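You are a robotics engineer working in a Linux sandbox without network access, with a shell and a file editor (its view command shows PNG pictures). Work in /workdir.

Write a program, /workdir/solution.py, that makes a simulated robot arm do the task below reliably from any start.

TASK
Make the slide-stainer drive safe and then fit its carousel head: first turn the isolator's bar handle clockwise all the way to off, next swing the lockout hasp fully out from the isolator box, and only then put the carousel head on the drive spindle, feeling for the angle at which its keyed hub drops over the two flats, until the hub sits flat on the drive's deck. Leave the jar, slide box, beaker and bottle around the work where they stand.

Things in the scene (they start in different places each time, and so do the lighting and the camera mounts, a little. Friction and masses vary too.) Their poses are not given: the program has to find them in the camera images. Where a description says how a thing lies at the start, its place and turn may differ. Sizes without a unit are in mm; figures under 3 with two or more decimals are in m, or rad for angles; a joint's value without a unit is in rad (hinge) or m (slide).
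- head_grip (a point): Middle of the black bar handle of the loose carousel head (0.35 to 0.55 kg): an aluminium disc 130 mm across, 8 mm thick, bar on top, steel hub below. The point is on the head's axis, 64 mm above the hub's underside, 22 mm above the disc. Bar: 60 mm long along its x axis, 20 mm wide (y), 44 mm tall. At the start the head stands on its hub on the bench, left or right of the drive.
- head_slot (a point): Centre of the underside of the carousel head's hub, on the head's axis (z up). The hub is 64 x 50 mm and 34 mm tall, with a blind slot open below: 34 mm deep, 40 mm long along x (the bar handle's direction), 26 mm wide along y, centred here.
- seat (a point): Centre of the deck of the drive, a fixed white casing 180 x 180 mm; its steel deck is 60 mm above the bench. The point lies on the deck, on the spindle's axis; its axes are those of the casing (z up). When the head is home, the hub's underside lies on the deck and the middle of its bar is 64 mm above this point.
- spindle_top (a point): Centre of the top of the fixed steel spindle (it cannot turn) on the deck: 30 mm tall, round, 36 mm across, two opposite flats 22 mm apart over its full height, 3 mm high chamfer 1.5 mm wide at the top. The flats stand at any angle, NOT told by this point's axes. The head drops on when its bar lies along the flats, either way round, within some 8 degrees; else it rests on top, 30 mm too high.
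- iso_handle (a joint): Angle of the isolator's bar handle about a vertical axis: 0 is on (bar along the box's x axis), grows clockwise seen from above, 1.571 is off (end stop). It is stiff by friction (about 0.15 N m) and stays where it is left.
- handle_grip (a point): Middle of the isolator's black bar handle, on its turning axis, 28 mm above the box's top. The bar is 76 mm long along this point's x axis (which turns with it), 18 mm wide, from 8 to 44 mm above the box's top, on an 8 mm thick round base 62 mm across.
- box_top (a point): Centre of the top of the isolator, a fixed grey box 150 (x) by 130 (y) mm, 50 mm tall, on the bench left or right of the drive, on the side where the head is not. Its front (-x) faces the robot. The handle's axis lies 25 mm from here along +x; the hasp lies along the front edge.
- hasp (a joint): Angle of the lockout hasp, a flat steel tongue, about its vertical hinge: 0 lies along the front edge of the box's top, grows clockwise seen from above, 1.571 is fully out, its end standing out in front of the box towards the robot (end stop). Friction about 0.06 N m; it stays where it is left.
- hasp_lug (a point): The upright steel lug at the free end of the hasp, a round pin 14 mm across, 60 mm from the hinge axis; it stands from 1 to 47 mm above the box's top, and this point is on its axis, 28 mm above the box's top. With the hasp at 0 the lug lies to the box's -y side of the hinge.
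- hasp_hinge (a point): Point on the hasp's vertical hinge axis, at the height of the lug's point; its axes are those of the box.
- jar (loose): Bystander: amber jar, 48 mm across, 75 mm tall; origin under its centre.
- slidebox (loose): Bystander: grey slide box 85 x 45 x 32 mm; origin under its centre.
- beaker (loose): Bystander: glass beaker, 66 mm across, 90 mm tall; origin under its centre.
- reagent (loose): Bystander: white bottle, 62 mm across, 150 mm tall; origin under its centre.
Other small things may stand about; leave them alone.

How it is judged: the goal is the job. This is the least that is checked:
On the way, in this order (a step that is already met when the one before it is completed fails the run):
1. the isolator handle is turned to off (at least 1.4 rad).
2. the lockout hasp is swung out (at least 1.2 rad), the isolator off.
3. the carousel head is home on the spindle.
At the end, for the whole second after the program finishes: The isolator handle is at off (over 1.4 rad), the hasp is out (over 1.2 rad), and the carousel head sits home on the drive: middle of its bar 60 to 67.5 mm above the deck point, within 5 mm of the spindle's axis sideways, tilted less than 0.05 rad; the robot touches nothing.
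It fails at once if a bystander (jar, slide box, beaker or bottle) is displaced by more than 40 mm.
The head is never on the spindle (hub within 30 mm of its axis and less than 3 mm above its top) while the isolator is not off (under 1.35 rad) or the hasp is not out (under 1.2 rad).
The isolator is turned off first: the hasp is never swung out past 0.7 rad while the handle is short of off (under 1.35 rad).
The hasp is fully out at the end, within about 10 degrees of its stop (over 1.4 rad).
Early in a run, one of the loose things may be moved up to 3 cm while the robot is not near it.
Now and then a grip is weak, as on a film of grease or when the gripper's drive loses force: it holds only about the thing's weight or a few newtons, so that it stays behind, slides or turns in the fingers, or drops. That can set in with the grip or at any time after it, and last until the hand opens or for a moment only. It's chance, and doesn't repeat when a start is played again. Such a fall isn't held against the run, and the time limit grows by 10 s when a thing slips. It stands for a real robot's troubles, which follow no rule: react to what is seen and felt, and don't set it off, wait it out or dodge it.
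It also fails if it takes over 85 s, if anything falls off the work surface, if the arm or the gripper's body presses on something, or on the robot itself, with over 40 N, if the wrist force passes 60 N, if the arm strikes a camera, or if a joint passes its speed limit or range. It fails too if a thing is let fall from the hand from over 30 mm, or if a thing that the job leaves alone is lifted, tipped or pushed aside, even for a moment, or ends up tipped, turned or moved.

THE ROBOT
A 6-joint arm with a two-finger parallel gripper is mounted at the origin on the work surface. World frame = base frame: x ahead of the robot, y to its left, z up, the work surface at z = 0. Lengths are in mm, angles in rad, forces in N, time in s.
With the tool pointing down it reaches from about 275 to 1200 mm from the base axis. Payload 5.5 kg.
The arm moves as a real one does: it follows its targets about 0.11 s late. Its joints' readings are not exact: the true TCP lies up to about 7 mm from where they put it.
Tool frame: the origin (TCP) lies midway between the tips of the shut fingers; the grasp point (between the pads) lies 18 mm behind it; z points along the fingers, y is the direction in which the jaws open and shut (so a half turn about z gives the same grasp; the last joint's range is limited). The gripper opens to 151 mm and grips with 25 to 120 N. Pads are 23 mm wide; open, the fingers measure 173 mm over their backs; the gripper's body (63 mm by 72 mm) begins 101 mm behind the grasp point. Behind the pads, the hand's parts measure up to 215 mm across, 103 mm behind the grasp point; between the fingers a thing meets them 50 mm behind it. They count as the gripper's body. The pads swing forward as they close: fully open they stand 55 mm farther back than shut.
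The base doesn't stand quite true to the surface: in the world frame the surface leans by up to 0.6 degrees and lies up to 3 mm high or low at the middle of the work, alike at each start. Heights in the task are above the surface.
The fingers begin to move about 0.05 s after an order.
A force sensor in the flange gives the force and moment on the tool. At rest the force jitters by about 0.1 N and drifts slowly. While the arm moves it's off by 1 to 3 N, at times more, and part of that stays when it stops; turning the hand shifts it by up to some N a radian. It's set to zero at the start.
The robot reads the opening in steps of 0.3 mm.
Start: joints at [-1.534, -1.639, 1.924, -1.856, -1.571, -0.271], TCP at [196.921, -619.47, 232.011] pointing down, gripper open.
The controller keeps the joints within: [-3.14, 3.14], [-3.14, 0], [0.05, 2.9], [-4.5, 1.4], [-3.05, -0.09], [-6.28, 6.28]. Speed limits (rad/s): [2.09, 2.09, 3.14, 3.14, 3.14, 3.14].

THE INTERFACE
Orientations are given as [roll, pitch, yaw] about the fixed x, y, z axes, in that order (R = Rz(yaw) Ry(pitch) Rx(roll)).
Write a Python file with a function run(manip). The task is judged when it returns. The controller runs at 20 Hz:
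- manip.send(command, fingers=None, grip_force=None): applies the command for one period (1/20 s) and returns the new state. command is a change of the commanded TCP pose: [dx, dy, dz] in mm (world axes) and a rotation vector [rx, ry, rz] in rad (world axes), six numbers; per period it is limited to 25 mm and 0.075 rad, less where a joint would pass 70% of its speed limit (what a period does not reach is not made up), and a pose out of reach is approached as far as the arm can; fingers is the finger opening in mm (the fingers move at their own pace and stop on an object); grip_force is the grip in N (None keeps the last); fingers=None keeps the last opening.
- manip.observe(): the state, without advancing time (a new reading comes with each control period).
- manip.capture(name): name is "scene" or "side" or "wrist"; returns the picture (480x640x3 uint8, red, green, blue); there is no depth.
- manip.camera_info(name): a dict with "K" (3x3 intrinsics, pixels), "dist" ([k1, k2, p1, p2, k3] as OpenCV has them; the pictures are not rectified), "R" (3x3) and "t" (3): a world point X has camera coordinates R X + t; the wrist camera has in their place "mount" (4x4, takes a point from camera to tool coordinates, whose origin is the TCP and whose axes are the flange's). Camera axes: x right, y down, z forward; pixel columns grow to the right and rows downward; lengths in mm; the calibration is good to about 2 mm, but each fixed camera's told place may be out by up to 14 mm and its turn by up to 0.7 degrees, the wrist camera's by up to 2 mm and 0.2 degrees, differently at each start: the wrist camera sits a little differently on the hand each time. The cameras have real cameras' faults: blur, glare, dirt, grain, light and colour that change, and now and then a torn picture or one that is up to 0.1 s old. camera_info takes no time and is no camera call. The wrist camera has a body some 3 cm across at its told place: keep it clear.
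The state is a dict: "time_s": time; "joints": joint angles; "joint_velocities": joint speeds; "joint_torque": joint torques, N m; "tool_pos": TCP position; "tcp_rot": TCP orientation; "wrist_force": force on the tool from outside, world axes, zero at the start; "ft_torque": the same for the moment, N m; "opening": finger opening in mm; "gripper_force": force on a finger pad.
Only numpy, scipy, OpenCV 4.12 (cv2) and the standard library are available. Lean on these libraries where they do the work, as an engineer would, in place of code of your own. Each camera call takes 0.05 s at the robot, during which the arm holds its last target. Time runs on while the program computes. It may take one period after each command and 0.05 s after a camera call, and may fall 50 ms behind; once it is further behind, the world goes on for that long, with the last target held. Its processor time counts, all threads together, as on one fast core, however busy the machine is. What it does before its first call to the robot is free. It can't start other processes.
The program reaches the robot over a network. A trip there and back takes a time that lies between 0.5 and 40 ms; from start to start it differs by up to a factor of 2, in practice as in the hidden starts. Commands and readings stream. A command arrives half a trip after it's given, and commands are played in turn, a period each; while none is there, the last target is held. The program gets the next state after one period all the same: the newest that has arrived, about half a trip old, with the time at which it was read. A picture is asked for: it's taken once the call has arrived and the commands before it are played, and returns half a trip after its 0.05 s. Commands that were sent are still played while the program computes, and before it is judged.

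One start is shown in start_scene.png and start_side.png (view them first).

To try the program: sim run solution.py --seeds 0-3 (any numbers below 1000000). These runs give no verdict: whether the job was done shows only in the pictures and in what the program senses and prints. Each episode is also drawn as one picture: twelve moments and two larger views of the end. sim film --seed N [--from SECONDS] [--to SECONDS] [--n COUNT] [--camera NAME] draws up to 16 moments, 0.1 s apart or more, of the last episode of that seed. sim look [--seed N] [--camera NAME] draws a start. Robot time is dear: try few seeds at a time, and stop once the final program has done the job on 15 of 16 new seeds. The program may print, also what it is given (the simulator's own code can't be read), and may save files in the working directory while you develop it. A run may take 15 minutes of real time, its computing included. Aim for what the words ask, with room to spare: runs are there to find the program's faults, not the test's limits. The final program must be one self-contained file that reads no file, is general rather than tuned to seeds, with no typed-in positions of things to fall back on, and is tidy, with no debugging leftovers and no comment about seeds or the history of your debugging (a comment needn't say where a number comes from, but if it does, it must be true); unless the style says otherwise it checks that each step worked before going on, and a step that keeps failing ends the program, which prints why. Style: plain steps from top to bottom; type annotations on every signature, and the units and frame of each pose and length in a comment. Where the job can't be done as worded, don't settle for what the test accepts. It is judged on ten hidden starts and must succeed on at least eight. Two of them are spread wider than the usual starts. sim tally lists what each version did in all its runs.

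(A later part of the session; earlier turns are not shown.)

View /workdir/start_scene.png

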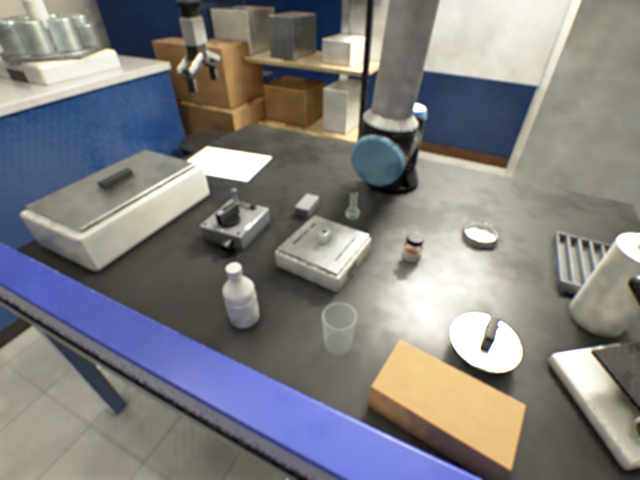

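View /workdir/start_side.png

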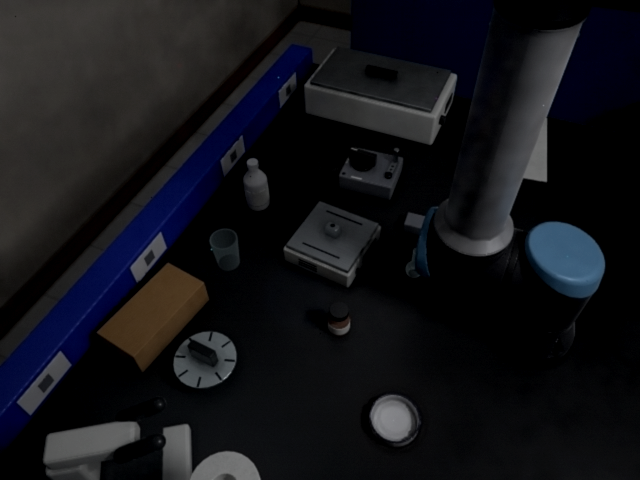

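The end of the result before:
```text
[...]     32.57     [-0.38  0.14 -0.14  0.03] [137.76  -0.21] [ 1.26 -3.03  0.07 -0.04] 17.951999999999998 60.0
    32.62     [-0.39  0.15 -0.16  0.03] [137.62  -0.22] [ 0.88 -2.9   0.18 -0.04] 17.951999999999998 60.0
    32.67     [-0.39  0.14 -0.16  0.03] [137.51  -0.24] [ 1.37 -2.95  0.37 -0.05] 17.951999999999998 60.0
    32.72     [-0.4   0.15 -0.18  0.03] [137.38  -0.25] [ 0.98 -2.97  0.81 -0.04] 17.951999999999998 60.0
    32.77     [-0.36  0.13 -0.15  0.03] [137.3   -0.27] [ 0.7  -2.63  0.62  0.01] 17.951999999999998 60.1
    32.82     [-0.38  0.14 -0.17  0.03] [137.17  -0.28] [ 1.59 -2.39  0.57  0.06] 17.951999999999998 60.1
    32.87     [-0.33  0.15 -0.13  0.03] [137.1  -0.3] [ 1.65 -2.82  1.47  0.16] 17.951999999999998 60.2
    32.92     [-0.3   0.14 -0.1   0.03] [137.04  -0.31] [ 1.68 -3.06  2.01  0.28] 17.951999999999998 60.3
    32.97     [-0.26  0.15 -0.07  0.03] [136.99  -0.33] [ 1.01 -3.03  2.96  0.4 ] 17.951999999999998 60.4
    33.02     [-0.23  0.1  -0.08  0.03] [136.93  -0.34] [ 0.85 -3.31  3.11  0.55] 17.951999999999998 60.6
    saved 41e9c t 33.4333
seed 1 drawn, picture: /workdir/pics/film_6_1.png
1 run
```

```bash
cd /workdir; cat > show.py <<'E'
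import sys,pickle,cv2,numpy as np
p,l=pickle.load(open(f'data/r{sys.argv[1]}.pk','rb'))
ims=[]
for i,e in enumerate(p):
    im=e[1][:,:,::-1].copy();cv2.putText(im,f"{i} t={e[2]['time_s']:.1f}",(10,470),0,.8,(0,255,255),2);ims.append(im)
if len(sys.argv)>2: ims=[ims[int(k)] for k in sys.argv[2:]]
while len(ims)%3: ims.append(ims[0]*0)
cv2.imwrite('m.png',np.vstack([np.hstack(ims[i:i+3]) for i in range(0,len(ims),3)]))
E
python3 show.py 41e9c
```

View /workdir/m.png

View /workdir/pics/film_6_1.png

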